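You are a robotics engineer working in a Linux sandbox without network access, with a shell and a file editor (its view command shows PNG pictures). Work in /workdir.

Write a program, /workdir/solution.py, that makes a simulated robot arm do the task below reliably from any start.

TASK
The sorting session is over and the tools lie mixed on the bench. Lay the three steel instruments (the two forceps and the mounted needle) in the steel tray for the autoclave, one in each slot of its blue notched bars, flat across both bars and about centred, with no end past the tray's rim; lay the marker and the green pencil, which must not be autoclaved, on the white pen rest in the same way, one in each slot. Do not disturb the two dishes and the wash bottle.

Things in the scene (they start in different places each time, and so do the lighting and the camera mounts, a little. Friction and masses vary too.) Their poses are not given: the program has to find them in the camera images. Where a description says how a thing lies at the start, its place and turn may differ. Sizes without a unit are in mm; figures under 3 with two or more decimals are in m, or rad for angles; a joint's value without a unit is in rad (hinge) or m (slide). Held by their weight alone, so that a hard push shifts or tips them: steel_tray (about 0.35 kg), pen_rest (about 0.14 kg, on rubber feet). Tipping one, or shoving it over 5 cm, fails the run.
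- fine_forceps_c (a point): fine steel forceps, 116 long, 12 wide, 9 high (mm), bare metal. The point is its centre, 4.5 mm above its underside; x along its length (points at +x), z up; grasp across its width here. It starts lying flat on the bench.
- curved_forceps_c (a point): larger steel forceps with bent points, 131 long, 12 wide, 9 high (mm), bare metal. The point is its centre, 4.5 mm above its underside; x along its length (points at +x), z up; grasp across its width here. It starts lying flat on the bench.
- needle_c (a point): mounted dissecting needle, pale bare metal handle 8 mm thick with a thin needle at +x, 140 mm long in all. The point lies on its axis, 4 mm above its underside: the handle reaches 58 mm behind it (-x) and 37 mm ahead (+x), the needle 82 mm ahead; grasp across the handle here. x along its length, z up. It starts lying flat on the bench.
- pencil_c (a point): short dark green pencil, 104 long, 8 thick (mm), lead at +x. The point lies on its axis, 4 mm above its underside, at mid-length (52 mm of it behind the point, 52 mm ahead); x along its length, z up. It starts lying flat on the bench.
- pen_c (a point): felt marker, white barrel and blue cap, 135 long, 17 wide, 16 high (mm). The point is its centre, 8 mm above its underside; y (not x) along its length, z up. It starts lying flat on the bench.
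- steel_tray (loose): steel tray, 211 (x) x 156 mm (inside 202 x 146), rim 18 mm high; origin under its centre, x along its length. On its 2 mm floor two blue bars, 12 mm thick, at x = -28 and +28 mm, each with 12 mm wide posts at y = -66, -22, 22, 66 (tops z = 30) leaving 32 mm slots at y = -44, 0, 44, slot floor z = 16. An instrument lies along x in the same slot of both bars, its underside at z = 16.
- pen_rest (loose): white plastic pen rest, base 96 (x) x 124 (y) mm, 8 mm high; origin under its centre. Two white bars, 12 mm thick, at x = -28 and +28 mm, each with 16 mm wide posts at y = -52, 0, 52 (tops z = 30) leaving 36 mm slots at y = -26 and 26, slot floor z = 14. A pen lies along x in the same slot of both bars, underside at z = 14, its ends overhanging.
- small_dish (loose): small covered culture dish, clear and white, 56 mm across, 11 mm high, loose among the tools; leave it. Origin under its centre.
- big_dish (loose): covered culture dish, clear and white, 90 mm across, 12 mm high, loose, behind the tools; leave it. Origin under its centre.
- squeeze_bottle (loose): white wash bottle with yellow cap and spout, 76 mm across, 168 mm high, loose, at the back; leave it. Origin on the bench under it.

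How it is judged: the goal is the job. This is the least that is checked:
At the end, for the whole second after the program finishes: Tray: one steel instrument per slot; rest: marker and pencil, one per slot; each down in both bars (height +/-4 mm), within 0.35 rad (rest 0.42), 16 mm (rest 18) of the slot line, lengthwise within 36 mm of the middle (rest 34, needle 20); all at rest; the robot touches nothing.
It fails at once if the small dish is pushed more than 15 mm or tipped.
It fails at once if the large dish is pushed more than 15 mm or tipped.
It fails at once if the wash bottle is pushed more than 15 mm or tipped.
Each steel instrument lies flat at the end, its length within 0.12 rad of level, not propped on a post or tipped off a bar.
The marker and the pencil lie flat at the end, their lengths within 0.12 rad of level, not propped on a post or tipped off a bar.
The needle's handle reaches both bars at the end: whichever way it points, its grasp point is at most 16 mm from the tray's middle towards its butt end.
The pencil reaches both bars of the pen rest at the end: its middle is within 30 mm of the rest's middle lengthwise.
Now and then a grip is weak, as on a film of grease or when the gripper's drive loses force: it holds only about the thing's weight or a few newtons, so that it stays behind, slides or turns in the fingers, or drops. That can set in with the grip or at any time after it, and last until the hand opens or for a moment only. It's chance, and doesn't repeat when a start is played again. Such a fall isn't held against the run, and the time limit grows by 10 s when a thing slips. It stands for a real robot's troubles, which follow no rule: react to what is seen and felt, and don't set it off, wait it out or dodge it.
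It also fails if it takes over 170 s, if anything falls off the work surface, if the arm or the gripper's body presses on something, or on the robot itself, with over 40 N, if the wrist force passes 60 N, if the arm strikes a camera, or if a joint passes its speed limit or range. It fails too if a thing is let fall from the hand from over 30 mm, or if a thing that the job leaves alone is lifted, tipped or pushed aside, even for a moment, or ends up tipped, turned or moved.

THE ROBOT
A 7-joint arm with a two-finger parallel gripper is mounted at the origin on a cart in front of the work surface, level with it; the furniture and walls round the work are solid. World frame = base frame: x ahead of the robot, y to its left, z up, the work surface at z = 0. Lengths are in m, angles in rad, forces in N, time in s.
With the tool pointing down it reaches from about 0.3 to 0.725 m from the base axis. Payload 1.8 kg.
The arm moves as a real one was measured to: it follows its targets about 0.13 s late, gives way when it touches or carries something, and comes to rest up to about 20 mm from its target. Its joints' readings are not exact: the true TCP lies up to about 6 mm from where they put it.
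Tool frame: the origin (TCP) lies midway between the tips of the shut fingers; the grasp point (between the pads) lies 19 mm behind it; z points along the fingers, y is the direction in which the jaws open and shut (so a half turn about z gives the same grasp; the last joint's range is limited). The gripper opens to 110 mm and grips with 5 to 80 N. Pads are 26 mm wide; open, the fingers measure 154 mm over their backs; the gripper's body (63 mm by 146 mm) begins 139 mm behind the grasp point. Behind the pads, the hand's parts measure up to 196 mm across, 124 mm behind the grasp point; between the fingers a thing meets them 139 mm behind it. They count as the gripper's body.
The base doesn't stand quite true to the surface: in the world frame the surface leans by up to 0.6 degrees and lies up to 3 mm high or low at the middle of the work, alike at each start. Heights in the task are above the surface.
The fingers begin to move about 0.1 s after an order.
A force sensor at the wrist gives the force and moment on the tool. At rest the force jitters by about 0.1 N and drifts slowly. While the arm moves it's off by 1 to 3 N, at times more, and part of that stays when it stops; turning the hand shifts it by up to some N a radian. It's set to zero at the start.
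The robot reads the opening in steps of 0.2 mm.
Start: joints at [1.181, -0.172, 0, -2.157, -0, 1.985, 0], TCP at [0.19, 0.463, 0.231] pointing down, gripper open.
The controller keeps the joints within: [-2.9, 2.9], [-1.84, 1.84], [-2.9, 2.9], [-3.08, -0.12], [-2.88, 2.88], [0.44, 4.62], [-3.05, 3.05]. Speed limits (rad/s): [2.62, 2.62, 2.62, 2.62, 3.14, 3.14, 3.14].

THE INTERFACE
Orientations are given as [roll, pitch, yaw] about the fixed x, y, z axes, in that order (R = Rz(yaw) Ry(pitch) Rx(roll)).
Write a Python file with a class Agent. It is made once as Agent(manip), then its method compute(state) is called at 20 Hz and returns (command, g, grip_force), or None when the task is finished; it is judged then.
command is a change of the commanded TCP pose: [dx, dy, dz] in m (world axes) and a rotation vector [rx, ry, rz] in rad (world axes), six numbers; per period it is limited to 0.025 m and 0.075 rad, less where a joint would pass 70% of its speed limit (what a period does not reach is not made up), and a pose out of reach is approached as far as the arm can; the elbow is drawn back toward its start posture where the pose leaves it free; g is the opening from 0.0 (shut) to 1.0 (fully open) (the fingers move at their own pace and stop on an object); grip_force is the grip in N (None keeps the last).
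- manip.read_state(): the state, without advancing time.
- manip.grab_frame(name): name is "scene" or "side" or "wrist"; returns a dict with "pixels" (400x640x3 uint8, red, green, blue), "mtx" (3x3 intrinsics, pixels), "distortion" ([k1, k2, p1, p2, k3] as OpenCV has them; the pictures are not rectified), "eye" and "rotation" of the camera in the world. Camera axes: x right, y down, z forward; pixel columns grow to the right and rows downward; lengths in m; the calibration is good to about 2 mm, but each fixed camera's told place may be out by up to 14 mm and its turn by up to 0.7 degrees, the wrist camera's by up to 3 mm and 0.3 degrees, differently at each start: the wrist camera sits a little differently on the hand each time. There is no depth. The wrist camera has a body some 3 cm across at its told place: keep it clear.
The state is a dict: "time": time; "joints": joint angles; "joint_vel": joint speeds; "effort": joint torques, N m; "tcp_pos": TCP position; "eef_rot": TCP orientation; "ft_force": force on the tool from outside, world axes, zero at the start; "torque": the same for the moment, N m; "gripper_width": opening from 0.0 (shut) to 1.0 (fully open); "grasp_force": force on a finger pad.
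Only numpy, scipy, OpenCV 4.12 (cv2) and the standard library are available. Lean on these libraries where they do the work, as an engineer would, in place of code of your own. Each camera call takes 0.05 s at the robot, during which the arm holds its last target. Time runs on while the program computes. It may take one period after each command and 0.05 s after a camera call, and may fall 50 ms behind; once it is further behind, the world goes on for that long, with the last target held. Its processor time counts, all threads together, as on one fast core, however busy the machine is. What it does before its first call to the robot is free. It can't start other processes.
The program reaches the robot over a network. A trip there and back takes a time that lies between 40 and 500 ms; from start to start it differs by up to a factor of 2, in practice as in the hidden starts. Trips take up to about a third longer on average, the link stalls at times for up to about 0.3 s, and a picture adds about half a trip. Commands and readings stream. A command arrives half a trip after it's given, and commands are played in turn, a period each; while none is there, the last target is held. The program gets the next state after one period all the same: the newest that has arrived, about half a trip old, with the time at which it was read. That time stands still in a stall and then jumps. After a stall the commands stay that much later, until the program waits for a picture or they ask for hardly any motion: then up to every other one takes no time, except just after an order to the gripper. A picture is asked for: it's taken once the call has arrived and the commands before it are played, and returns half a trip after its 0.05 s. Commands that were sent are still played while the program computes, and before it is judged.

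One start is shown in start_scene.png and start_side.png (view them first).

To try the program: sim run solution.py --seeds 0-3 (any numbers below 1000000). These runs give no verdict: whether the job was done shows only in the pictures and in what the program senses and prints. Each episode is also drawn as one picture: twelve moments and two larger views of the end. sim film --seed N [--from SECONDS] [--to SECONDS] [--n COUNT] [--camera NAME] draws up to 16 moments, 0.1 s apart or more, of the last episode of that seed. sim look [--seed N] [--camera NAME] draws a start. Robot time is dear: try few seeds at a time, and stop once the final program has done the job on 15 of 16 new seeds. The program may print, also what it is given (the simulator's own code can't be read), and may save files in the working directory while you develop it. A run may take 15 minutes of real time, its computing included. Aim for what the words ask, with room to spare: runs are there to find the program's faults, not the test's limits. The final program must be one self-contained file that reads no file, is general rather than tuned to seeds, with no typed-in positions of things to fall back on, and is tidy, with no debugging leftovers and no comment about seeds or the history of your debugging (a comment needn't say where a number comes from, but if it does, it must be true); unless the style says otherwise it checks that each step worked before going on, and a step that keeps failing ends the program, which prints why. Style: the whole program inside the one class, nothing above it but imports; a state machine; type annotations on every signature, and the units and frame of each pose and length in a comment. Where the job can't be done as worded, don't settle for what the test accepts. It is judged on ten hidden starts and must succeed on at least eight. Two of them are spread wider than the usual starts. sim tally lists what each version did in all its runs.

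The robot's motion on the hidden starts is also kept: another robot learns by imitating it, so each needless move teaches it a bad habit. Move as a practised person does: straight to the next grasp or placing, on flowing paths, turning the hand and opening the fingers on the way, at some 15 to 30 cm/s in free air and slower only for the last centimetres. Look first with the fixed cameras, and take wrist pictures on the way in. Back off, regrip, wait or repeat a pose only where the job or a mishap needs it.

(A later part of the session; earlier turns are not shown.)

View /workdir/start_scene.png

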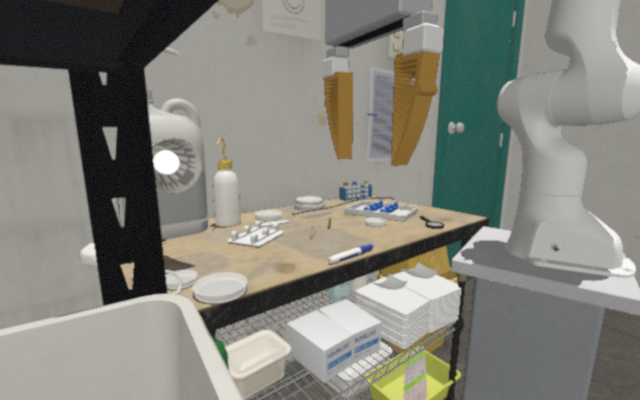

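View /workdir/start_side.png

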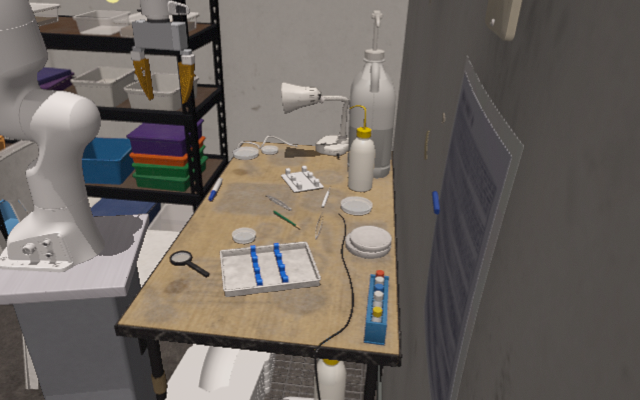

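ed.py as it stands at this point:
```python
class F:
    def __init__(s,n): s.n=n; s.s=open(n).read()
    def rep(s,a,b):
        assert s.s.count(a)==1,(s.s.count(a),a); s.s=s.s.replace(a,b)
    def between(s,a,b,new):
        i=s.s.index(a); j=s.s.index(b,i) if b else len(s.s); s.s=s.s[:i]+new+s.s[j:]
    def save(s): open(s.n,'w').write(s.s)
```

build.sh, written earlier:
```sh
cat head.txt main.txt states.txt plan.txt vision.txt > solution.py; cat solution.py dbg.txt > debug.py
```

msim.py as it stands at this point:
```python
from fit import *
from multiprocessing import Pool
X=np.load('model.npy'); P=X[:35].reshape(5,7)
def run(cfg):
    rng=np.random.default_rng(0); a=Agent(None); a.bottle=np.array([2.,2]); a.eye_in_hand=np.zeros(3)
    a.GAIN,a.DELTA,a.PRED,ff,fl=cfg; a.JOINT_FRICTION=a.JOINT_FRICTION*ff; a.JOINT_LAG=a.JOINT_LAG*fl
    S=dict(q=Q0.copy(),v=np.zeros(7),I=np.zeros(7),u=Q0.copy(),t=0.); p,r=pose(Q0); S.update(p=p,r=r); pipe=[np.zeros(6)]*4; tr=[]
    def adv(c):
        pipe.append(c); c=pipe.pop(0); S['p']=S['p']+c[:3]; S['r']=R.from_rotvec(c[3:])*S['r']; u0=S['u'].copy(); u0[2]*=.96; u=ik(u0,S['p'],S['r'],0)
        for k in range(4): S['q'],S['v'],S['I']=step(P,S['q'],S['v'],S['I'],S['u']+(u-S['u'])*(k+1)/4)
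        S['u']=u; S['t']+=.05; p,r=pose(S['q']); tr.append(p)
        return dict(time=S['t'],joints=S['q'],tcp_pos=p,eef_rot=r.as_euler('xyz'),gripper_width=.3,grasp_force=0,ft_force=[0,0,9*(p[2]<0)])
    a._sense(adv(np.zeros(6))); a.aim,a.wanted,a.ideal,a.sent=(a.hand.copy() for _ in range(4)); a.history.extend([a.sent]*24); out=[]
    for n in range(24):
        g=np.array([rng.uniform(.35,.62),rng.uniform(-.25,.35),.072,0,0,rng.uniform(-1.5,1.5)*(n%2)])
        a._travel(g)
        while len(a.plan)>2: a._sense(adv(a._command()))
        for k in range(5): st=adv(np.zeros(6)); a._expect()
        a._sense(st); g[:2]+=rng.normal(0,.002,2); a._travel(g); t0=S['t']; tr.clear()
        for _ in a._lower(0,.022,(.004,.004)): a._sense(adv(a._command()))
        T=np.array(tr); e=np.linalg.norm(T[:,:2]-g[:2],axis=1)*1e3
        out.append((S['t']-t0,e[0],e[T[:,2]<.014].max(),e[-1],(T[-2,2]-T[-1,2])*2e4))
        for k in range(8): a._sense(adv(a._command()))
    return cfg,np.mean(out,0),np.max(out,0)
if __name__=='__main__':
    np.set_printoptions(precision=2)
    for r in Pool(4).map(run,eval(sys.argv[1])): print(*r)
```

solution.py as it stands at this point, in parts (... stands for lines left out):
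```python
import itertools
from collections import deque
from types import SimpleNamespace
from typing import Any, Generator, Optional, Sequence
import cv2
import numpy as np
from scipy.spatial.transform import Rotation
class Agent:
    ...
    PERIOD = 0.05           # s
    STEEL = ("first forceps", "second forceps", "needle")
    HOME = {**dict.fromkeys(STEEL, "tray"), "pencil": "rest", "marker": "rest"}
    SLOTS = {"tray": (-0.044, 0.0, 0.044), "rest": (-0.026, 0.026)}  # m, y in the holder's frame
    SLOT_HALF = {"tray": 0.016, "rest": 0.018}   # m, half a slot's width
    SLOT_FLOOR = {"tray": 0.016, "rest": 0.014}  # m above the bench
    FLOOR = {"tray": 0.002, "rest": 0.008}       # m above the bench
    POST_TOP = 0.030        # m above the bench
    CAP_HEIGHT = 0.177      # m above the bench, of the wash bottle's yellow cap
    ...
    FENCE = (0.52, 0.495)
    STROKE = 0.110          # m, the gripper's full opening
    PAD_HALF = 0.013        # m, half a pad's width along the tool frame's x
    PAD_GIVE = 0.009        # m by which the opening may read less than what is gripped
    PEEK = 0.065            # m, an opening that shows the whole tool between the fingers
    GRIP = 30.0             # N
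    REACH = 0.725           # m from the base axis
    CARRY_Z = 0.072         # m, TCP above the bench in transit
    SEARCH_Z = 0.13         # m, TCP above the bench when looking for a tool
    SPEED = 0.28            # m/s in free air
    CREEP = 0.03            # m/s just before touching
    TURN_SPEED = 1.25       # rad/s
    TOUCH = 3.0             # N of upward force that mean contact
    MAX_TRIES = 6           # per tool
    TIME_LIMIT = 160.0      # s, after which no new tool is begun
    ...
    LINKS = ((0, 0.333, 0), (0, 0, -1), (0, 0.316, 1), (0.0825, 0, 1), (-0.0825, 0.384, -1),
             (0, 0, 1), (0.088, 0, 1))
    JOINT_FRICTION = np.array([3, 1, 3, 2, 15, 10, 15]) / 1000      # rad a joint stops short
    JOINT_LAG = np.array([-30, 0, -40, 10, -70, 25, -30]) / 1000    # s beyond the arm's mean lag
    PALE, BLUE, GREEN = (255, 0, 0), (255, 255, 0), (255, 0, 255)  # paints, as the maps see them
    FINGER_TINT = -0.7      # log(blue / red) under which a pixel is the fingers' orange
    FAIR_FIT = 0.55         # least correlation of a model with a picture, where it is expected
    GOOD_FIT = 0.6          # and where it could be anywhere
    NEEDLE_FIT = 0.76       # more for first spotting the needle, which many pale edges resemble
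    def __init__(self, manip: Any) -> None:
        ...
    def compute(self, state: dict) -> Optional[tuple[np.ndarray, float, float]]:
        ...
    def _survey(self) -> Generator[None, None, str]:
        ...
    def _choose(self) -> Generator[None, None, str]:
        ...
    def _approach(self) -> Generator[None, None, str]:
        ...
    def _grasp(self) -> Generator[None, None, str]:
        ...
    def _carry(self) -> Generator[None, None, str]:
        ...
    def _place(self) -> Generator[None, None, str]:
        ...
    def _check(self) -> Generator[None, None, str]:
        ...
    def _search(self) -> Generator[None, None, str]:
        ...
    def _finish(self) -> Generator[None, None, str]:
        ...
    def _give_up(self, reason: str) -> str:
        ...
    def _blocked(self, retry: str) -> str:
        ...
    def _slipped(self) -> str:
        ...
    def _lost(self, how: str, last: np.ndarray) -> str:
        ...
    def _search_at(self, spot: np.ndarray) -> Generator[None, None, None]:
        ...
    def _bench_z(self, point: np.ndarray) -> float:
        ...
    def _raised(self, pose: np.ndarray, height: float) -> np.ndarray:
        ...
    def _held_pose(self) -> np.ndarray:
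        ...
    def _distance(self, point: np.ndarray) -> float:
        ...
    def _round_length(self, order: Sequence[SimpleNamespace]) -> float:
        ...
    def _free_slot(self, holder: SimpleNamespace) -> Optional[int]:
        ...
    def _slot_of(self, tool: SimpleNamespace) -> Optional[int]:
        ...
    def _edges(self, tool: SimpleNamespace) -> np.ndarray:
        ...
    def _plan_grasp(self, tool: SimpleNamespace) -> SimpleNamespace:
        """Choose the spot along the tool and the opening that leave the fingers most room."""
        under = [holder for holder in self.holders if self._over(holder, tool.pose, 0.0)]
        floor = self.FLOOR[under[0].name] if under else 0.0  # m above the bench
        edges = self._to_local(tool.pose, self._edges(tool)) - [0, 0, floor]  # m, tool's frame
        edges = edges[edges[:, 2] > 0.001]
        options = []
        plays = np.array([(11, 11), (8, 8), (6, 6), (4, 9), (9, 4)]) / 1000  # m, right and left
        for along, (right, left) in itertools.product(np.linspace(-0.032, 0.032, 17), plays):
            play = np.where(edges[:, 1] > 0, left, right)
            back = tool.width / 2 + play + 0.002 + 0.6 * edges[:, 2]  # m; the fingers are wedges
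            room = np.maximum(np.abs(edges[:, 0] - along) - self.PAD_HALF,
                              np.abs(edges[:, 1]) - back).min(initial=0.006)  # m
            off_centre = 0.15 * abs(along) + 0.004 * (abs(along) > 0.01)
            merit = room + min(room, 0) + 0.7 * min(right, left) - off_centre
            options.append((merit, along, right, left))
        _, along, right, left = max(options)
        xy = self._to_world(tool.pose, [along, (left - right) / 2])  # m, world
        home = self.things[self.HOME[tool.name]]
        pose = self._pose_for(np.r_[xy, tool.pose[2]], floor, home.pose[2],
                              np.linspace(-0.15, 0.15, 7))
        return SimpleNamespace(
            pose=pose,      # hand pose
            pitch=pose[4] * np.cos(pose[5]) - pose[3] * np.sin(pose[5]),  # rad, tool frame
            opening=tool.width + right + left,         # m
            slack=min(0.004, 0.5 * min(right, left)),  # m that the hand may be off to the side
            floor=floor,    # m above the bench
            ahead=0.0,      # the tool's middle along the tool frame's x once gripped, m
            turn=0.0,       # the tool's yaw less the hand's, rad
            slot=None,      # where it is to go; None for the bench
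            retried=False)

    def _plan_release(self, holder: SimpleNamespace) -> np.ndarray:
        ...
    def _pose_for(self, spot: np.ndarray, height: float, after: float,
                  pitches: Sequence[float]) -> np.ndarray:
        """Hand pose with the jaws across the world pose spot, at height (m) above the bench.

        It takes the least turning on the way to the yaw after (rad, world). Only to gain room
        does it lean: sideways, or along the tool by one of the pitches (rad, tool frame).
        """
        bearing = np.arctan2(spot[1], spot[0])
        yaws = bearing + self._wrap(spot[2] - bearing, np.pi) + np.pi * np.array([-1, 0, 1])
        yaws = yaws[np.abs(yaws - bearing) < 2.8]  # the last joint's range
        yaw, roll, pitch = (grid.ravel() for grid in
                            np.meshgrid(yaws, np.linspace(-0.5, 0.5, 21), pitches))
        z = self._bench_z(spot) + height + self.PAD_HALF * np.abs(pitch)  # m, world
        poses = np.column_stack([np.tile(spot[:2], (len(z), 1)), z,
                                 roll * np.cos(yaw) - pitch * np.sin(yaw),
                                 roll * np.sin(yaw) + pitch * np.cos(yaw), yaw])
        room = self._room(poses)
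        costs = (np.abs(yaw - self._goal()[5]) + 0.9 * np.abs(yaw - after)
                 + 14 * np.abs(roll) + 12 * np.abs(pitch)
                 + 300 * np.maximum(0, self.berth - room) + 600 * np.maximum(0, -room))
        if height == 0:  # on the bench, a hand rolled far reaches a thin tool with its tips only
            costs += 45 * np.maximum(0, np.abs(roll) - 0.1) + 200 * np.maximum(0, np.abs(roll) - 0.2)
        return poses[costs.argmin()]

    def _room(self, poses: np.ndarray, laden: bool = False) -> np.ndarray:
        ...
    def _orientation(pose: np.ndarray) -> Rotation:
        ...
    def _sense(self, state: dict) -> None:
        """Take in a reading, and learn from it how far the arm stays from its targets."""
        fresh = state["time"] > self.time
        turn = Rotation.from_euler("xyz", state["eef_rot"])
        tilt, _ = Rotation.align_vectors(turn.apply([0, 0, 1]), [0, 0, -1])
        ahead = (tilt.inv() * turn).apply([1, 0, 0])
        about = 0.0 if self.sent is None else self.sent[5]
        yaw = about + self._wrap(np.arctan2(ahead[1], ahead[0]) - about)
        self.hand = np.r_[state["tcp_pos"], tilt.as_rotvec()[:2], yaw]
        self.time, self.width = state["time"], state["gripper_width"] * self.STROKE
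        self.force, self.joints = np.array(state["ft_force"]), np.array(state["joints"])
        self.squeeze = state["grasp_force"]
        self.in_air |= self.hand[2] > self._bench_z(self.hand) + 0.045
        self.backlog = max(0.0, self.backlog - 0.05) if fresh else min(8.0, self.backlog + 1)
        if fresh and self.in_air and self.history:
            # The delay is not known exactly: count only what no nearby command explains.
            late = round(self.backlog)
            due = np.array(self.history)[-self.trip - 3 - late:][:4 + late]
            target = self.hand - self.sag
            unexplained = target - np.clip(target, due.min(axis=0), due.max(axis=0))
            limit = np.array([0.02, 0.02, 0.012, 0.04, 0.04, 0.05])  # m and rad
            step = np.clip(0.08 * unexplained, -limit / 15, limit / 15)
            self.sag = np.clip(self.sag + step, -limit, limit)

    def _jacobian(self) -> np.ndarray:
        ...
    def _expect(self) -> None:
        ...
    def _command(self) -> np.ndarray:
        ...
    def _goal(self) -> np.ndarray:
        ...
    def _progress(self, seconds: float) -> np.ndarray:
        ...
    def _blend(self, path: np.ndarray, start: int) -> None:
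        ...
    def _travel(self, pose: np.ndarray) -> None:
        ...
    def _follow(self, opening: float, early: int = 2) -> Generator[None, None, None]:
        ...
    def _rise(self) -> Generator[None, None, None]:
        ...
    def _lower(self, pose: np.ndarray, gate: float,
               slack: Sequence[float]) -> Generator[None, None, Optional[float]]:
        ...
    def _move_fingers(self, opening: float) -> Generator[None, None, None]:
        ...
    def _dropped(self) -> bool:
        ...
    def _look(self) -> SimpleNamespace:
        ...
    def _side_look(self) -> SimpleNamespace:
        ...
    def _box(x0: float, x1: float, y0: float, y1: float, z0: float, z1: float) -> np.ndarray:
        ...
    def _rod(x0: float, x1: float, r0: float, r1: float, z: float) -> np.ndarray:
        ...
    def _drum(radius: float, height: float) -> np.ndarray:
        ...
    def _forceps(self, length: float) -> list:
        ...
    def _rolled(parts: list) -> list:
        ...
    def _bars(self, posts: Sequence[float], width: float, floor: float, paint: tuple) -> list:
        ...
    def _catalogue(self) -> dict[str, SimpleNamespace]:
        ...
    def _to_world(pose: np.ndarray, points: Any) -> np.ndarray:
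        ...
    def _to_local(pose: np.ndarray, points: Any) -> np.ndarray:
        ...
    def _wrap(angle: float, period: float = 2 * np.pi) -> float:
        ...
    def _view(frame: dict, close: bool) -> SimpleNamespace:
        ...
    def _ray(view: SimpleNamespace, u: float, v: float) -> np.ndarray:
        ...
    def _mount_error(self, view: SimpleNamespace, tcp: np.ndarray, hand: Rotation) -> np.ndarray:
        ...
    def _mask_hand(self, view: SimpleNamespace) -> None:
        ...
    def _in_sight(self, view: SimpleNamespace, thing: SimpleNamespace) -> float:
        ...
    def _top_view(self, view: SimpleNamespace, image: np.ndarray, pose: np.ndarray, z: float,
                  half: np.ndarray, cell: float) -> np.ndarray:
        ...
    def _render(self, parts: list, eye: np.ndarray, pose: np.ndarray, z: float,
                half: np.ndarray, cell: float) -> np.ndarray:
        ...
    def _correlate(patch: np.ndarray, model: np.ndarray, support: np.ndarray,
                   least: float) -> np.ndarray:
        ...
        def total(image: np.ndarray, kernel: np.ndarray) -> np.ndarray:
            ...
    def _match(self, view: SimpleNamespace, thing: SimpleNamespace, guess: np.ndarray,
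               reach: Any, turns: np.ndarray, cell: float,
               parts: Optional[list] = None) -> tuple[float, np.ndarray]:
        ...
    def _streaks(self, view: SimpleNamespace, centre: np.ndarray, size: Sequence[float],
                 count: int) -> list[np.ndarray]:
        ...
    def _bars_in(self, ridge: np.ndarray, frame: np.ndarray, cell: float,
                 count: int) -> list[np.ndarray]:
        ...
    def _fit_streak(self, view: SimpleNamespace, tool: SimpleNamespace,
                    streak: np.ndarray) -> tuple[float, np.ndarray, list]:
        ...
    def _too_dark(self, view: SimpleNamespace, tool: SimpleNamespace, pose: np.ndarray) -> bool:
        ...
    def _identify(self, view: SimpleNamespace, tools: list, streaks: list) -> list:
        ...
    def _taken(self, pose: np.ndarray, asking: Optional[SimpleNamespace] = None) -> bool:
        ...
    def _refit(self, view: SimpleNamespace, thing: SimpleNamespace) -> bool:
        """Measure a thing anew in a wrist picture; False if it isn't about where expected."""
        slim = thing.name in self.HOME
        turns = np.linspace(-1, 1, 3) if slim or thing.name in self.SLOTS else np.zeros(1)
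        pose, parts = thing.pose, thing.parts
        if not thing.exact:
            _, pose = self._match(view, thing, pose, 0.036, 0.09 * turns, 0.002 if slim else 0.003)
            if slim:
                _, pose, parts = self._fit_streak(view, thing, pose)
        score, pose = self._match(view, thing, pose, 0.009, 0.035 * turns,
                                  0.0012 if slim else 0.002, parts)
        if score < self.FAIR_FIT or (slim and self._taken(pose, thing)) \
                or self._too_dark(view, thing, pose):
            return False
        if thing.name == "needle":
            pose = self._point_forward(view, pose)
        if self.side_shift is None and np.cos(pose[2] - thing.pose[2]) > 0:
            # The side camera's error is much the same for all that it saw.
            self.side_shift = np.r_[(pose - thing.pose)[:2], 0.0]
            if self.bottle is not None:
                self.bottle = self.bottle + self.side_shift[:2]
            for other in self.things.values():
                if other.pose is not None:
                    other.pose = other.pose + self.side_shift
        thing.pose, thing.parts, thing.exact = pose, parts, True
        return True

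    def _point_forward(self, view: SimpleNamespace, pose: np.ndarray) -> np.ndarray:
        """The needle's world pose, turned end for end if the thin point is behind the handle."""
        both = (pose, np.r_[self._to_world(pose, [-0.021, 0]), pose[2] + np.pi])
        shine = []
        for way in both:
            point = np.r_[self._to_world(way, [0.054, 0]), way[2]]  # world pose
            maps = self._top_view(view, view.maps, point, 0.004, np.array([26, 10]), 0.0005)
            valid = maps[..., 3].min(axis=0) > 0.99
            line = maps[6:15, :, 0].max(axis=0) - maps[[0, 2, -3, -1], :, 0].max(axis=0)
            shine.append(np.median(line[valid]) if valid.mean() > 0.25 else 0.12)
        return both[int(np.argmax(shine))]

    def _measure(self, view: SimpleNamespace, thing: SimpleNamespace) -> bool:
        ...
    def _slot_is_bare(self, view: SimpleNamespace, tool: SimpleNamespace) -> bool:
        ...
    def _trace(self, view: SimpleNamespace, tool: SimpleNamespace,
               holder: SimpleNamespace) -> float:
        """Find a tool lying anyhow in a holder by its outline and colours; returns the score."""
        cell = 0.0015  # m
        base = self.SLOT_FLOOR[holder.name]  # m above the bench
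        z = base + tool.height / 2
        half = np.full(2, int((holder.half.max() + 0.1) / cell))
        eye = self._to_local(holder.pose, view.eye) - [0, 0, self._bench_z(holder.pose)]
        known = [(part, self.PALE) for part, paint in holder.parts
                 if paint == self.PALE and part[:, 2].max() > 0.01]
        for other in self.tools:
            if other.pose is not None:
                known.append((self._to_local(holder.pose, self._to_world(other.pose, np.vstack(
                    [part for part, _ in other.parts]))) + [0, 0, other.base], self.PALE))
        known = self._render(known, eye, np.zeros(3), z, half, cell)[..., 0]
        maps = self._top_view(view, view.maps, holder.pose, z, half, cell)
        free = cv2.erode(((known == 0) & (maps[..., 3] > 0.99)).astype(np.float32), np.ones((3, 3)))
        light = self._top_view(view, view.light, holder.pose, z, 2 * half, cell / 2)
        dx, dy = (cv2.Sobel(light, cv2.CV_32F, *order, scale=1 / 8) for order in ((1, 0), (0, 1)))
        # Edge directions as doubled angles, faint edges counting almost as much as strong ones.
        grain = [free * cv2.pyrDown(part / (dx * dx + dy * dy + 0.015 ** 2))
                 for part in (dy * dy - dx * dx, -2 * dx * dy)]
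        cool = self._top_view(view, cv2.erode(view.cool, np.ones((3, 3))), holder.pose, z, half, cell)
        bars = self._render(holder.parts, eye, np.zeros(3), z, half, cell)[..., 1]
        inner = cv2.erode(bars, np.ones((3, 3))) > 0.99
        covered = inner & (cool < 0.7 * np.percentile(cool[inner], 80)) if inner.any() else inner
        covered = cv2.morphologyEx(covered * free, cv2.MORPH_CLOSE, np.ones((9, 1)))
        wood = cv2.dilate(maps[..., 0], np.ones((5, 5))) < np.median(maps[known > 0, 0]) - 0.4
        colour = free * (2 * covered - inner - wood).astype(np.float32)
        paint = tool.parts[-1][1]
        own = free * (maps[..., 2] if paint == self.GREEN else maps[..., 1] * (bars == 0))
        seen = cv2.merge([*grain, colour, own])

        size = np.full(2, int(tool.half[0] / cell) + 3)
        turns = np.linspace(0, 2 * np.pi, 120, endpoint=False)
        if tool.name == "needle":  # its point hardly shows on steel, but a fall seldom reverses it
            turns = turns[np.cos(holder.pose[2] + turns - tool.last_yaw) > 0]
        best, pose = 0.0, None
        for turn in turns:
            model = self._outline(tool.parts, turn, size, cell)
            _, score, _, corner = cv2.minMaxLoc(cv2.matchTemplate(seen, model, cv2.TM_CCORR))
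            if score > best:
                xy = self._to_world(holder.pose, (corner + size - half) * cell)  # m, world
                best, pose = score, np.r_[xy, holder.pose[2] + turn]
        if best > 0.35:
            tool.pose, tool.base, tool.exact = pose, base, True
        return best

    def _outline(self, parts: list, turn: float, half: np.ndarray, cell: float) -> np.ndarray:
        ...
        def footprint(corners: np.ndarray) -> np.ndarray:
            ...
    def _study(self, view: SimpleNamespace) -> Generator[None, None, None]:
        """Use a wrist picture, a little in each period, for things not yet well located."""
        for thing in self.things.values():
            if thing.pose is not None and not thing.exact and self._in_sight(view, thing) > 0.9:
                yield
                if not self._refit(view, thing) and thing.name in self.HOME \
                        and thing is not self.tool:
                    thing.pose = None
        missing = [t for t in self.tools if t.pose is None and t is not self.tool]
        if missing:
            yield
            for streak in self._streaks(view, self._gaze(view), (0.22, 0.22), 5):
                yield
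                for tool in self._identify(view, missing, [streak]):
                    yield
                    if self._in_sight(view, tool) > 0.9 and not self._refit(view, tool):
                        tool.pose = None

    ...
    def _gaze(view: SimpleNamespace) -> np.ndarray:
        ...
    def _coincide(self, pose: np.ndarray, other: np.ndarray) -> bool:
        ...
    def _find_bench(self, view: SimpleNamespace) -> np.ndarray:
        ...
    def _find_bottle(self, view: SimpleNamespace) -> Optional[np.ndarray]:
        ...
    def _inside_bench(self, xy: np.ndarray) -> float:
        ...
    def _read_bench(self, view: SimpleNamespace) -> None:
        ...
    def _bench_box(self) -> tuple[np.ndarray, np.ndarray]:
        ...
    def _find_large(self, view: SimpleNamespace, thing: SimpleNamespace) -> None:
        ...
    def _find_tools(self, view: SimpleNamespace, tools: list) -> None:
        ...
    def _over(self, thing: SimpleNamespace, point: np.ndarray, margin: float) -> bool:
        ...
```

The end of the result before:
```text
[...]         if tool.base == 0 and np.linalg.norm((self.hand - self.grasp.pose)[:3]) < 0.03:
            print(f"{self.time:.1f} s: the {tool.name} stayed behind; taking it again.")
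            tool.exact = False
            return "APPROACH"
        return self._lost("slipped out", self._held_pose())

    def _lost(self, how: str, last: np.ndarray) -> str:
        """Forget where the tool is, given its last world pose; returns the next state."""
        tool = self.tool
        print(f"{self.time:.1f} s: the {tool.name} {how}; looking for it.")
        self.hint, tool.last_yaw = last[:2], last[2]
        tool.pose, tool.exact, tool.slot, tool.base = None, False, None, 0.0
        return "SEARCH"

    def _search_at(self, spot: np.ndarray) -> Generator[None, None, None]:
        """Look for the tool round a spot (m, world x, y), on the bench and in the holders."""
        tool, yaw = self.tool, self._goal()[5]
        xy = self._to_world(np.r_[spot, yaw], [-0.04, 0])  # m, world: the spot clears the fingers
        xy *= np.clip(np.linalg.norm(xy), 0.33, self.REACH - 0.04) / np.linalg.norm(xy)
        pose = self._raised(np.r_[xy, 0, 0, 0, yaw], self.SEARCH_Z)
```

```bash
cd /workdir; python3 - <<'E'
from ed import F
f=F('msim.py')
f.rep("a.GAIN,a.DELTA,a.PRED,ff,fl=cfg; a.JOINT_FRICTION=a.JOINT_FRICTION*ff; a.JOINT_LAG=a.JOINT_LAG*fl","dl,look=cfg")
f.rep("[np.zeros(6)]*4","[np.zeros(6)]*dl"); f.rep("len(a.plan)>2","len(a.plan)>(2 if look else 6)"); f.rep("for k in range(5): st","for k in range((dl+1)*look): st")
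f.rep("a._sense(st); g[:2]+=rng.normal(0,.002,2); a._travel(g);","look and a._sense(st); g[:2]+=look*rng.normal(0,.002,2); g[2]=0;"); f.rep("a._lower(0,.022,(.004,.004))","a._lower(g,.022,(.005,.005))"); f.save()
E
C="[(d,l) for l in (1,0) for d in (2,4,6)]"; OMP_NUM_THREADS=1 python3 msim.py "$C"; python3 - <<'E'
from ed import F
f=F('plan.txt')
f.rep('''            step = np.clip(0.08 * unexplained, -limit / 15, limit / 15)
            self.sag = np.clip(self.sag + step, -limit, limit)
''','''            # In fast travel lag looks like sag, and the sag found at the last stop goes stale.
            calm = 1 / (1 + (np.linalg.norm(due[-1, :2] - due[0, :2]) / 0.006) ** 2)
            step = 0.1 * calm * unexplained - 0.04 * (1 - calm) * self.sag
            self.sag = np.clip(self.sag + np.clip(step, -limit / 15, limit / 15), -limit, limit)
''')
f.rep('''        plays = np.array([(11, 11), (8, 8), (6, 6), (4, 9), (9, 4)]) / 1000  # m, right and left''','''        plays = np.array([(11, 11), (8, 8), (6, 6), (4, 9), (9, 4)]) / 1000  # m, right and left''')
f.rep('''            costs += 45 * np.maximum(0, np.abs(roll) - 0.1) + 200 * np.maximum(0, np.abs(roll) - 0.2)''','''            costs += np.interp(np.abs(roll), (0.1, 0.2, 0.5), (0, 4.5, 78))''')
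f.save()
f=F('vision.txt')
f.between("        if self.side_shift is None and np.cos","        thing.pose, thing.parts, thing.exact",'''        if self.side_shift is None:  # the side camera's error is much the same for all it saw
            bulk = [-0.0105 if thing.name == "needle" else 0.0, 0.0]  # m, thing's frame
            self._register(self._to_world(pose, bulk) - self._to_world(thing.pose, bulk))
''')
f.rep("    def _point_forward",'''    def _register(self, shift: np.ndarray) -> None:
        """Move all that the side camera has seen by its error, shift (m, world x, y)."""
        self.side_shift = np.r_[shift, 0.0]
        if self.bottle is not None:
            self.bottle = self.bottle + shift
        for thing in self.things.values():
            if thing.pose is not None:
                thing.pose = thing.pose + self.side_shift

    def _point_forward''')
f.between("            if thing.pose is not None and not thing.exact and","        missing =",'''            rough = thing is not self.tool and thing.pose is not None and not thing.exact
            if rough and self._in_sight(view, thing) > 0.9:
                yield
                if not self._refit(view, thing) and thing.name in self.HOME:
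                    thing.pose = None
''')
f.rep("holder: SimpleNamespace) -> float:\n        \"\"\"Find a tool lying anyhow in a holder by its outline and colours; returns the score.","holder: SimpleNamespace) -> None:\n        \"\"\"Find a tool lying anyhow in a holder, by its outline and colours.")
f.rep("pose, base, True\n        return best\n","pose, base, True\n")
f.save()
f=F('dbg.txt'); f.rep("%s %.2f %s'%(len(s.frames)-1,h.name,r,t.pose)","%s %s'%(len(s.frames)-1,h.name,t.pose)"); f.save()
E
sh build.sh; OMP_NUM_THREADS=1 python3 msim.py "$C"; awk 'length>100{print FNR": "$0}' solution.py; sed -n '330,720p' solution.py
```

```text
(2, 1) [ 1.23  9.    3.75  1.92 22.26] [ 1.3  17.99  6.17  3.45 28.09]
(4, 1) [ 1.27  7.55  2.3   1.4  20.2 ] [ 1.4  14.86  4.66  2.42 28.53]
(6, 1) [ 1.24  8.26  3.16  2.18 24.54] [ 1.3  14.48  6.13  4.83 31.25]
(2, 0) [ 1.24 61.85  5.2   2.81 24.63] [ 1.3  80.47  8.79  4.69 30.89]
(4, 0) [ 1.24 79.28  3.49  2.   19.31] [  1.6  101.14   6.92   4.53  29.77]
(6, 0) [ 1.45 98.92  7.13  3.58 27.91] [  1.6  129.25  28.26   6.35  39.19]
(2, 1) [ 1.25  7.27  2.31  1.25 23.07] [ 1.3  15.06  3.82  1.68 27.2 ]
(4, 1) [ 1.28  7.39  2.32  1.1  20.65] [ 1.4  14.88  4.98  1.97 28.73]
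(6, 1) [ 1.22  7.45  2.55  1.81 27.05] [ 1.25 15.51  5.72  3.8  32.4 ]
(2, 0) [ 1.26 58.08  2.98  1.94 24.57] [ 1.4  74.21  5.82  2.48 31.45]
(4, 0) [ 1.29 79.52  3.36  1.62 20.61] [  1.6  102.09   7.2    3.06  29.59]
(6, 0) [  1.54 100.49   4.47   2.03  29.19] [  1.75 129.11  26.68   3.43  36.87]
586:             rise = self._progress((pose[2] - origin[2]) / self.SPEED) * (pose - origin) * np.eye(6)[2]
1165:         cool = self._top_view(view, cv2.erode(view.cool, np.ones((3, 3))), holder.pose, z, half, cell)
        pose = self._raised(np.r_[xy, 0, 0, 0, yaw], self.SEARCH_Z)
        while self._room(pose[None])[0] < self.berth and np.linalg.norm(pose[:2]) > 0.4:
            pose[:2] *= 0.98
        self._travel(pose)
        yield from self._follow(self.STROKE, 0)
        view = self._look()
        near = [holder for holder in self.holders
                if self._in_sight(view, holder) > 0.4 and self._measure(view, holder)]
        streaks = self._streaks(view, self._gaze(view), (0.25, 0.25), 5)
        self._identify(view, [tool], streaks)
        for holder in near:
            holder.visited = False
            if tool.pose is None or any(self._over(holder, point, -0.005) for point in
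                                        self._to_world(tool.pose, [(-0.045, 0), (0.045, 0)])):
                self._trace(view, tool, holder)

    # ------------------------------------------------------------------ planning

    def _bench_z(self, point: np.ndarray) -> float:
        """The bench's height (m, world) under a world point, from the touches made so far."""
        if not self.touches:
            return 0.0
        touches = np.array(self.touches)
        nearness = 1 / (((touches[:, :2] - point[:2]) ** 2).sum(axis=1) + 0.03 ** 2)
        return float(np.average(touches[:, 2], weights=nearness))

    def _raised(self, pose: np.ndarray, height: float) -> np.ndarray:
        """The hand pose with its TCP at height (m) above the bench."""
        return np.r_[pose[:2], self._bench_z(pose) + height, pose[3:]]

    def _held_pose(self) -> np.ndarray:
        """World pose of the tool in the hand."""
        xy = self._to_world(self.hand[[0, 1, 5]], [self.grasp.ahead, 0])  # m, world
        return np.r_[xy, self.hand[5] + self.grasp.turn]

    def _distance(self, point: np.ndarray) -> float:
        """Level distance (m) from the hand to a world point."""
        return float(np.linalg.norm(point[:2] - self.aim[:2]))

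    def _round_length(self, order: Sequence[SimpleNamespace]) -> float:
        """Distance (m) that the hand covers to put the tools away in this order."""
        stops = [self.aim[:2]]
        for tool in order:
            stops += [tool.pose[:2], self.things[self.HOME[tool.name]].pose[:2]]
        return float(np.linalg.norm(np.diff(stops, axis=0), axis=1).sum())

    def _free_slot(self, holder: SimpleNamespace) -> Optional[int]:
        """The holder's farthest free slot, so that no tool is carried over one already laid."""
        used = {tool.slot for tool in self.tools if self.HOME[tool.name] == holder.name}
        slots = self.SLOTS[holder.name]
        side = self._to_local(holder.pose, self.aim[:2])[1]  # m, holder's frame
        free = [(abs(y - side), k) for k, y in enumerate(slots) if k not in used]
        return max(free)[1] if free else None

    def _slot_of(self, tool: SimpleNamespace) -> Optional[int]:
        """The slot of its own holder in which a tool lies alone and about centred, if any."""
        holder = self.things[self.HOME[tool.name]]
        used = {other.slot for other in self.tools if self.HOME[other.name] == holder.name}
        marks = self._to_world(tool.pose, [(-0.034, 0), (0, 0), (0.034, 0)])
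        marks = self._to_local(holder.pose, marks)  # m, holder's frame
        leeway = self.SLOT_HALF[holder.name] - tool.width / 2 + 0.002  # m
        for k, y in enumerate(self.SLOTS[holder.name]):
            if k not in used and abs(marks[1, 0]) < 0.012 \
                    and np.abs(marks[:, 1] - y).max() < leeway:
                return k
        return None

    def _edges(self, tool: SimpleNamespace) -> np.ndarray:
        """Points (m; world x, y, height above the bench) on the top edges of all other things."""
        points = []
        for thing in self.things.values():
            if thing is tool or thing.pose is None or not self._over(thing, tool.pose, 0.08):
                continue
            for part, _ in thing.parts:
                hull = cv2.convexHull(part[:, :2].astype(np.float32))[:, 0]
                ring = np.vstack([hull, hull[:1]])
                run = np.r_[0, np.cumsum(np.linalg.norm(np.diff(ring, axis=0), axis=1))]
                at = np.arange(0, run[-1], 0.003)
                points.append(self._to_world(thing.pose, np.column_stack([
                    np.interp(at, run, ring[:, 0]), np.interp(at, run, ring[:, 1]),
                    np.full(len(at), thing.base + part[:, 2].max())])))
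        return np.vstack(points) if points else np.zeros((0, 3))

    def _plan_grasp(self, tool: SimpleNamespace) -> SimpleNamespace:
        """Choose the spot along the tool and the opening that leave the fingers most room."""
        under = [holder for holder in self.holders if self._over(holder, tool.pose, 0.0)]
        floor = self.FLOOR[under[0].name] if under else 0.0  # m above the bench
        edges = self._to_local(tool.pose, self._edges(tool)) - [0, 0, floor]  # m, tool's frame
        edges = edges[edges[:, 2] > 0.001]
        options = []
        plays = np.array([(11, 11), (8, 8), (6, 6), (4, 9), (9, 4)]) / 1000  # m, right and left
        for along, (right, left) in itertools.product(np.linspace(-0.032, 0.032, 17), plays):
            play = np.where(edges[:, 1] > 0, left, right)
            back = tool.width / 2 + play + 0.002 + 0.6 * edges[:, 2]  # m; the fingers are wedges
            room = np.maximum(np.abs(edges[:, 0] - along) - self.PAD_HALF,
                              np.abs(edges[:, 1]) - back).min(initial=0.006)  # m
            off_centre = 0.15 * abs(along) + 0.004 * (abs(along) > 0.01)
            merit = room + min(room, 0) + 0.7 * min(right, left) - off_centre
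            options.append((merit, along, right, left))
        _, along, right, left = max(options)
        xy = self._to_world(tool.pose, [along, (left - right) / 2])  # m, world
        home = self.things[self.HOME[tool.name]]
        pose = self._pose_for(np.r_[xy, tool.pose[2]], floor, home.pose[2],
                              np.linspace(-0.15, 0.15, 7))
        return SimpleNamespace(
            pose=pose,      # hand pose
            pitch=pose[4] * np.cos(pose[5]) - pose[3] * np.sin(pose[5]),  # rad, tool frame
            opening=tool.width + right + left,         # m
            slack=min(0.004, 0.5 * min(right, left)),  # m that the hand may be off to the side
            floor=floor,    # m above the bench
            ahead=0.0,      # the tool's middle along the tool frame's x once gripped, m
            turn=0.0,       # the tool's yaw less the hand's, rad
            slot=None,      # where it is to go; None for the bench
            retried=False)

    def _plan_release(self, holder: SimpleNamespace) -> np.ndarray:
        """Hand pose that lays the held tool in its slot, with the fingers between the bars."""
        grasp = self.grasp
        spot, height = self.tool.origin, 0.0  # world pose; m above the bench
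        if grasp.slot is not None:
            xy = self._to_world(holder.pose, [0, self.SLOTS[holder.name][grasp.slot]])  # m, world
            spot, height = np.r_[xy, holder.pose[2]], self.SLOT_FLOOR[holder.name]
        pose = self._pose_for(spot, height, holder.pose[2], [grasp.pitch])
        pose[:2] = self._to_world(pose[[0, 1, 5]], [-np.clip(grasp.ahead, -0.002, 0.002), 0])
        return pose

    def _pose_for(self, spot: np.ndarray, height: float, after: float,
                  pitches: Sequence[float]) -> np.ndarray:
        """Hand pose with the jaws across the world pose spot, at height (m) above the bench.

        It takes the least turning on the way to the yaw after (rad, world). Only to gain room
        does it lean: sideways, or along the tool by one of the pitches (rad, tool frame).
        """
        bearing = np.arctan2(spot[1], spot[0])
        yaws = bearing + self._wrap(spot[2] - bearing, np.pi) + np.pi * np.array([-1, 0, 1])
        yaws = yaws[np.abs(yaws - bearing) < 2.8]  # the last joint's range
        yaw, roll, pitch = (grid.ravel() for grid in
                            np.meshgrid(yaws, np.linspace(-0.5, 0.5, 21), pitches))
        z = self._bench_z(spot) + height + self.PAD_HALF * np.abs(pitch)  # m, world
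        poses = np.column_stack([np.tile(spot[:2], (len(z), 1)), z,
                                 roll * np.cos(yaw) - pitch * np.sin(yaw),
                                 roll * np.sin(yaw) + pitch * np.cos(yaw), yaw])
        room = self._room(poses)
        costs = (np.abs(yaw - self._goal()[5]) + 0.9 * np.abs(yaw - after)
                 + 14 * np.abs(roll) + 12 * np.abs(pitch)
                 + 300 * np.maximum(0, self.berth - room) + 600 * np.maximum(0, -room))
        if height == 0:  # on the bench, a hand rolled far reaches a thin tool with its tips only
            costs += np.interp(np.abs(roll), (0.1, 0.2, 0.5), (0, 4.5, 78))
        return poses[costs.argmin()]

    def _room(self, poses: np.ndarray, laden: bool = False) -> np.ndarray:
        """For each hand pose, the level distance (m) from the hand to the fence and the bottle."""
        body = [(x, y, z) for x in (-0.032, 0, 0.032) for y in (-0.073, -0.036, 0, 0.036, 0.073)
                for z in (-0.158, -0.22)] + [self.eye_in_hand + [0.015, 0, 0]]  # m, tool frame
        low = [(0, -0.06, -0.075), (0, 0.06, -0.075)]  # the fingers' backs, m, tool frame
        if laden:
            low += [(share * self.tool.half[0], 0, 0) for share in (-1, -0.5, 0.5, 1)]
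        turns = self._orientation(poses).as_matrix()
        xy = np.einsum("pij,mj->pmi", turns[:, :2], np.array(body + low)) + poses[:, None, :2]
        room = (self.FENCE - xy[:, :len(body)]).max(axis=2).min(axis=1)
        if self.bottle is not None:
            radius = 0.045  # m, round the bottle's body and spout
            room = np.minimum(room, np.linalg.norm(xy - self.bottle, axis=2).min(axis=1) - radius)
        return room

    # ------------------------------------------------------------------ motion

    @staticmethod
    def _orientation(pose: np.ndarray) -> Rotation:
        """Rotation from the tool frame to the world, for one hand pose or an array of them."""
        turn = pose[..., 3:]
        return (Rotation.from_rotvec(turn * [1, 1, 0]) * Rotation.from_rotvec(turn * [0, 0, 1])
                * Rotation.from_rotvec([np.pi, 0, 0]))

    def _sense(self, state: dict) -> None:
        """Take in a reading, and learn from it how far the arm stays from its targets."""
        fresh = state["time"] > self.time
        turn = Rotation.from_euler("xyz", state["eef_rot"])
        tilt, _ = Rotation.align_vectors(turn.apply([0, 0, 1]), [0, 0, -1])
        ahead = (tilt.inv() * turn).apply([1, 0, 0])
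        about = 0.0 if self.sent is None else self.sent[5]
        yaw = about + self._wrap(np.arctan2(ahead[1], ahead[0]) - about)
        self.hand = np.r_[state["tcp_pos"], tilt.as_rotvec()[:2], yaw]
        self.time, self.width = state["time"], state["gripper_width"] * self.STROKE
        self.force, self.joints = np.array(state["ft_force"]), np.array(state["joints"])
        self.squeeze = state["grasp_force"]
        self.in_air |= self.hand[2] > self._bench_z(self.hand) + 0.045
        self.backlog = max(0.0, self.backlog - 0.05) if fresh else min(8.0, self.backlog + 1)
        if fresh and self.in_air and self.history:
            # The delay is not known exactly: count only what no nearby command explains.
            late = round(self.backlog)
            due = np.array(self.history)[-self.trip - 3 - late:][:4 + late]
            target = self.hand - self.sag
            unexplained = target - np.clip(target, due.min(axis=0), due.max(axis=0))
            limit = np.array([0.02, 0.02, 0.012, 0.04, 0.04, 0.05])  # m and rad
            # In fast travel lag looks like sag, and the sag found at the last stop goes stale.
            calm = 1 / (1 + (np.linalg.norm(due[-1, :2] - due[0, :2]) / 0.006) ** 2)
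            step = 0.1 * calm * unexplained - 0.04 * (1 - calm) * self.sag
            self.sag = np.clip(self.sag + np.clip(step, -limit / 15, limit / 15), -limit, limit)

    def _jacobian(self) -> np.ndarray:
        """The hand's speed and spin (world axes) per unit of each joint's speed."""
        place, axes, columns = np.zeros(3), np.eye(3), []  # a link's origin (m) and axes, world
        for (offset, rise, twist), angle in zip(self.LINKS, self.joints):
            place = place + offset * axes[:, 0]
            axes = axes @ Rotation.from_euler("XZ", [twist * np.pi / 2, angle]).as_matrix()
            place = place + rise * axes[:, 2]
            columns.append(np.r_[np.cross(axes[:, 2], self.hand[:3] - place), axes[:, 2]])
        return np.transpose(columns)

    def _expect(self) -> None:
        """Advance by one period the hand pose that an arm with no friction would have."""
        for _ in range(2):
            self.pace += 0.35 * (0.2 * (self.wanted - self.ideal) - self.pace)
            self.ideal = self.ideal + self.pace
        self.history.append(self.ideal)

    def _command(self) -> np.ndarray:
        """The next period's change of the commanded pose: m and a rotation vector, world axes."""
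        if len(self.plan):
            self.aim, self.plan = self.aim + self.plan[0], self.plan[1:]
        jacobian = self._jacobian()
        moves = np.linalg.pinv(jacobian) @ (self.aim - self.sag - self.wanted)  # rad, per joint
        self.wanted = self.aim - self.sag
        self._expect()
        # Lead each joint by its friction and by its own share of the lag, to keep paths true.
        self.heading = np.clip(self.heading + moves / 0.02, -1, 1)
        lead = self.JOINT_FRICTION * self.heading + self.JOINT_LAG * moves / self.PERIOD
        step = self.wanted + jacobian @ lead - self.sent
        step[:3] /= max(1.0, np.linalg.norm(step[:3]) / 0.022)
        step[3:] /= max(1.0, np.linalg.norm(step[3:]) / 0.072)
        before, self.sent = self.sent, self.sent + step
        turn = self._orientation(self.sent) * self._orientation(before).inv()
        return np.r_[step[:3], turn.as_rotvec()]

    def _goal(self) -> np.ndarray:
        """The hand pose at which the planned motion ends."""
        return self.aim + self.plan.sum(axis=0)

    def _progress(self, seconds: float) -> np.ndarray:
        """Share of a stroke done after each period: seconds at full speed, eased at both ends."""
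        ramp = np.hanning(int(np.clip(6 + 12 * seconds, 7, 11)))[1:-1]
        speed = np.convolve(np.ones(max(1, int(np.ceil(seconds / self.PERIOD)))), ramp)
        return np.cumsum(speed)[:, None] / speed.sum()

    def _blend(self, path: np.ndarray, start: int) -> None:
        """Add a path of hand pose offsets to the plan, beginning start periods from now."""
        end = start + len(path)
        self.plan = np.pad(self.plan, ((0, max(0, end - len(self.plan))), (0, 0)))
        self.plan[start:end] += np.diff(path, axis=0, prepend=0)

    def _travel(self, pose: np.ndarray) -> None:
        """Plan a flowing move to a hand pose: up and out first, and bowed round obstacles."""
        origin, start = self._goal(), 0
        clear = self._bench_z(origin) + self.POST_TOP  # m, world
        if origin[2] < clear < pose[2]:
            rise = self._progress((pose[2] - origin[2]) / self.SPEED) * (pose - origin) * np.eye(6)[2]
            self._blend(rise, 0)
            start = int(np.argmax(origin[2] + rise[:, 2] > clear))
            origin = origin + rise[-1]
        change = pose - origin
        swing = np.arctan2(pose[1], pose[0]) - np.arctan2(origin[1], origin[0])  # rad, of the base
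        share = self._progress(max(np.linalg.norm(change[:3]) / self.SPEED,
                                   np.linalg.norm(change[3:]) / self.TURN_SPEED,
                                   abs(change[5] - swing) / (1.4 * self.TURN_SPEED)))
        inward = np.r_[-(origin + pose)[:2], np.zeros(4)]
        for bow in np.arange(0, 0.11, 0.02):  # m
            path = share * change + 4 * share * (1 - share) * bow * inward / np.linalg.norm(inward)
            room = self._room(origin + path, self.holding)
            if room.min() > min(0.025, room[0] - 0.004, room[-1] - 0.004):
                break
        self._blend(path, start)

    def _follow(self, opening: float, early: int = 2) -> Generator[None, None, None]:
        """Follow the plan until early periods before its end; set the opening (m) once clear."""
        while len(self.plan) > early and not self._dropped():
            if self.ideal[2] > self._bench_z(self.aim) + self.POST_TOP:
                self.opening = opening
            yield

    def _rise(self) -> Generator[None, None, None]:
        """Go straight up to the carrying height, if below it."""
        above = self._raised(self._goal(), self.CARRY_Z)
        if self._goal()[2] < above[2] - 0.01:
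            self._travel(above)
        yield from self._follow(self.opening, 0)

    def _lower(self, pose: np.ndarray, gate: float,
               slack: Sequence[float]) -> Generator[None, None, Optional[float]]:
        """Descend until contact, expected at the hand pose; returns how much higher (m) it came.

        The hand passes gate (m above the pose) only once it is within slack (m, tool frame's
        x and y) of its line. Returns None if it can't get there.
        """
        self._travel(np.r_[pose[:2], self._goal()[2], pose[3:]])
        brake = 0.5  # m/s^2
        speed, lined_up = 0.0, False  # m/s, downward
        patience = self.time + len(self.plan) * self.PERIOD + 1.5  # s
        loads = deque([self.force[2]], maxlen=14)  # N, felt in free air
        while self.aim[2] > pose[2] - 0.03 and not self._dropped():
            soon = self.hand + self.wanted - self.history[-self.trip - 1]  # hand pose to come
            miss = np.abs(self._to_local(pose[[0, 1, 5]], soon[:2])) / slack
            lined_up |= max(*miss, abs(soon[5] - pose[5]) / 0.05) < 1 + (self.time > patience)
            if not lined_up and self.time > patience + 1:
                return None
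            high = self.hand[2] - pose[2]  # m
            self.in_air = high > 0.004
            push = self.force[2] - np.median(loads)  # N
            if push > self.TOUCH * (1 if high < 0.012 else 2) \
                    or (not self.holding and high < 0.003 and self.squeeze > 0.8):
                break
            if high > 0.012:
                loads.append(self.force[2])
            left = max(0.0, self.aim[2] - pose[2] - (0.005 if lined_up else gate))  # m
            fastest = min(np.sqrt(2 * brake * left), left / (3 * self.PERIOD), 0.16)
            speed = min(max(fastest, self.CREEP * lined_up), speed + brake * self.PERIOD)
            self.aim[2] -= speed * self.PERIOD
            yield
        self.aim[2], self.in_air = self.hand[2] - 0.001, False
        return self.hand[2] - pose[2]

    def _move_fingers(self, opening: float) -> Generator[None, None, None]:
        """Order an opening (m) and wait until the fingers have let go, or have stopped shutting."""
        self.opening, first, deadline = opening, self.width, self.time + 1.5
        while self.time < deadline:
            before, then = self.width, self.time
            yield
            if opening > first:
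                if self.width > (first + opening) / 2:
                    break
            elif self.time > then and first - self.width > 0.002 and before - self.width < 0.0005:
                break

    def _dropped(self) -> bool:
        """Whether the fingers have shut on nothing while they should hold the tool."""
        return self.holding and self.width < (0.003 if self.squeeze < 0.1 else 0.001)

    def _look(self) -> SimpleNamespace:
        """Take a wrist picture; what else it shows is studied during the next periods."""
        asked = self.manip.read_state()["time"]
        view = self._view(self.manip.grab_frame("wrist"), close=True)
        state = self.manip.read_state()
        waited = round((state["time"] - asked) / self.PERIOD)
        for _ in range(waited):
            self._expect()
        self.waits.append(waited)
        self.trip, self.backlog = int(np.clip(np.median(self.waits) - 1, 1, 12)), 0.0
        self._sense(state)
        view.eye += view.rot @ self.rot_in_hand.T @ self.mount
        self._mask_hand(view)
        self.chores = self._study(view)
        return view

    def _side_look(self) -> SimpleNamespace:
        """Take a picture with the side camera, corrected by what the wrist camera has seen."""
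        view = self._view(self.manip.grab_frame("side"), close=False)
        if self.side_shift is not None:
            view.eye += self.side_shift + [0, 0, self._bench_z(self.aim)]
        return view

    # ------------------------------------------------------------------ shapes

    @staticmethod
    def _box(x0: float, x1: float, y0: float, y1: float, z0: float, z1: float) -> np.ndarray:
        """Corners (m, thing's frame) of a box whose bounds are given in mm."""
        return np.array(list(itertools.product((x0, x1), (y0, y1), (z0, z1)))) / 1000

    @staticmethod
    def _rod(x0: float, x1: float, r0: float, r1: float, z: float) -> np.ndarray:
        """Corners (m, thing's frame) of a rod along x; its ends, radii and axis height in mm."""
        turns = np.linspace(0, 2 * np.pi, 12, endpoint=False)
        return np.array([(x, r * np.cos(a), z + r * np.sin(a))
                         for x, r in ((x0, r0), (x1, r1)) for a in turns]) / 1000

    @staticmethod
    def _drum(radius: float, height: float) -> np.ndarray:
        """Corners (m, thing's frame) of an upright cylinder whose size is given in mm."""
        turns = np.linspace(0, 2 * np.pi, 24, endpoint=False)
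        return np.array([(radius * np.cos(a), radius * np.sin(a), z)
                         for z in (0, height) for a in turns]) / 1000

    def _forceps(self, length: float) -> list:
        """Parts of forceps of the given length (mm): a butt and two bowed blades."""
        # Stations along a blade: share of the half length, half gap (mm), half height (mm).
        stations = [(-0.82, 1.6, 3.0), (-0.55, 3.8, 3.6), (-0.28, 5.2, 4.3), (0.0, 5.7, 4.5),
                    (0.28, 5.3, 4.0), (0.55, 3.9, 2.6), (0.8, 2.0, 1.4), (1.0, 0.4, 0.6)]
        half = length / 2
        parts = [self._box(-half, -0.82 * half, -1.8, 1.8, 1.5, 7.5)]
        for side, pair in itertools.product((-1, 1), zip(stations, stations[1:])):
            parts.append(np.vstack([self._box(s * half, s * half, side * y - 0.5, side * y + 0.5,
                                              4.5 - h, 4.5 + h) for s, y, h in pair]))
```

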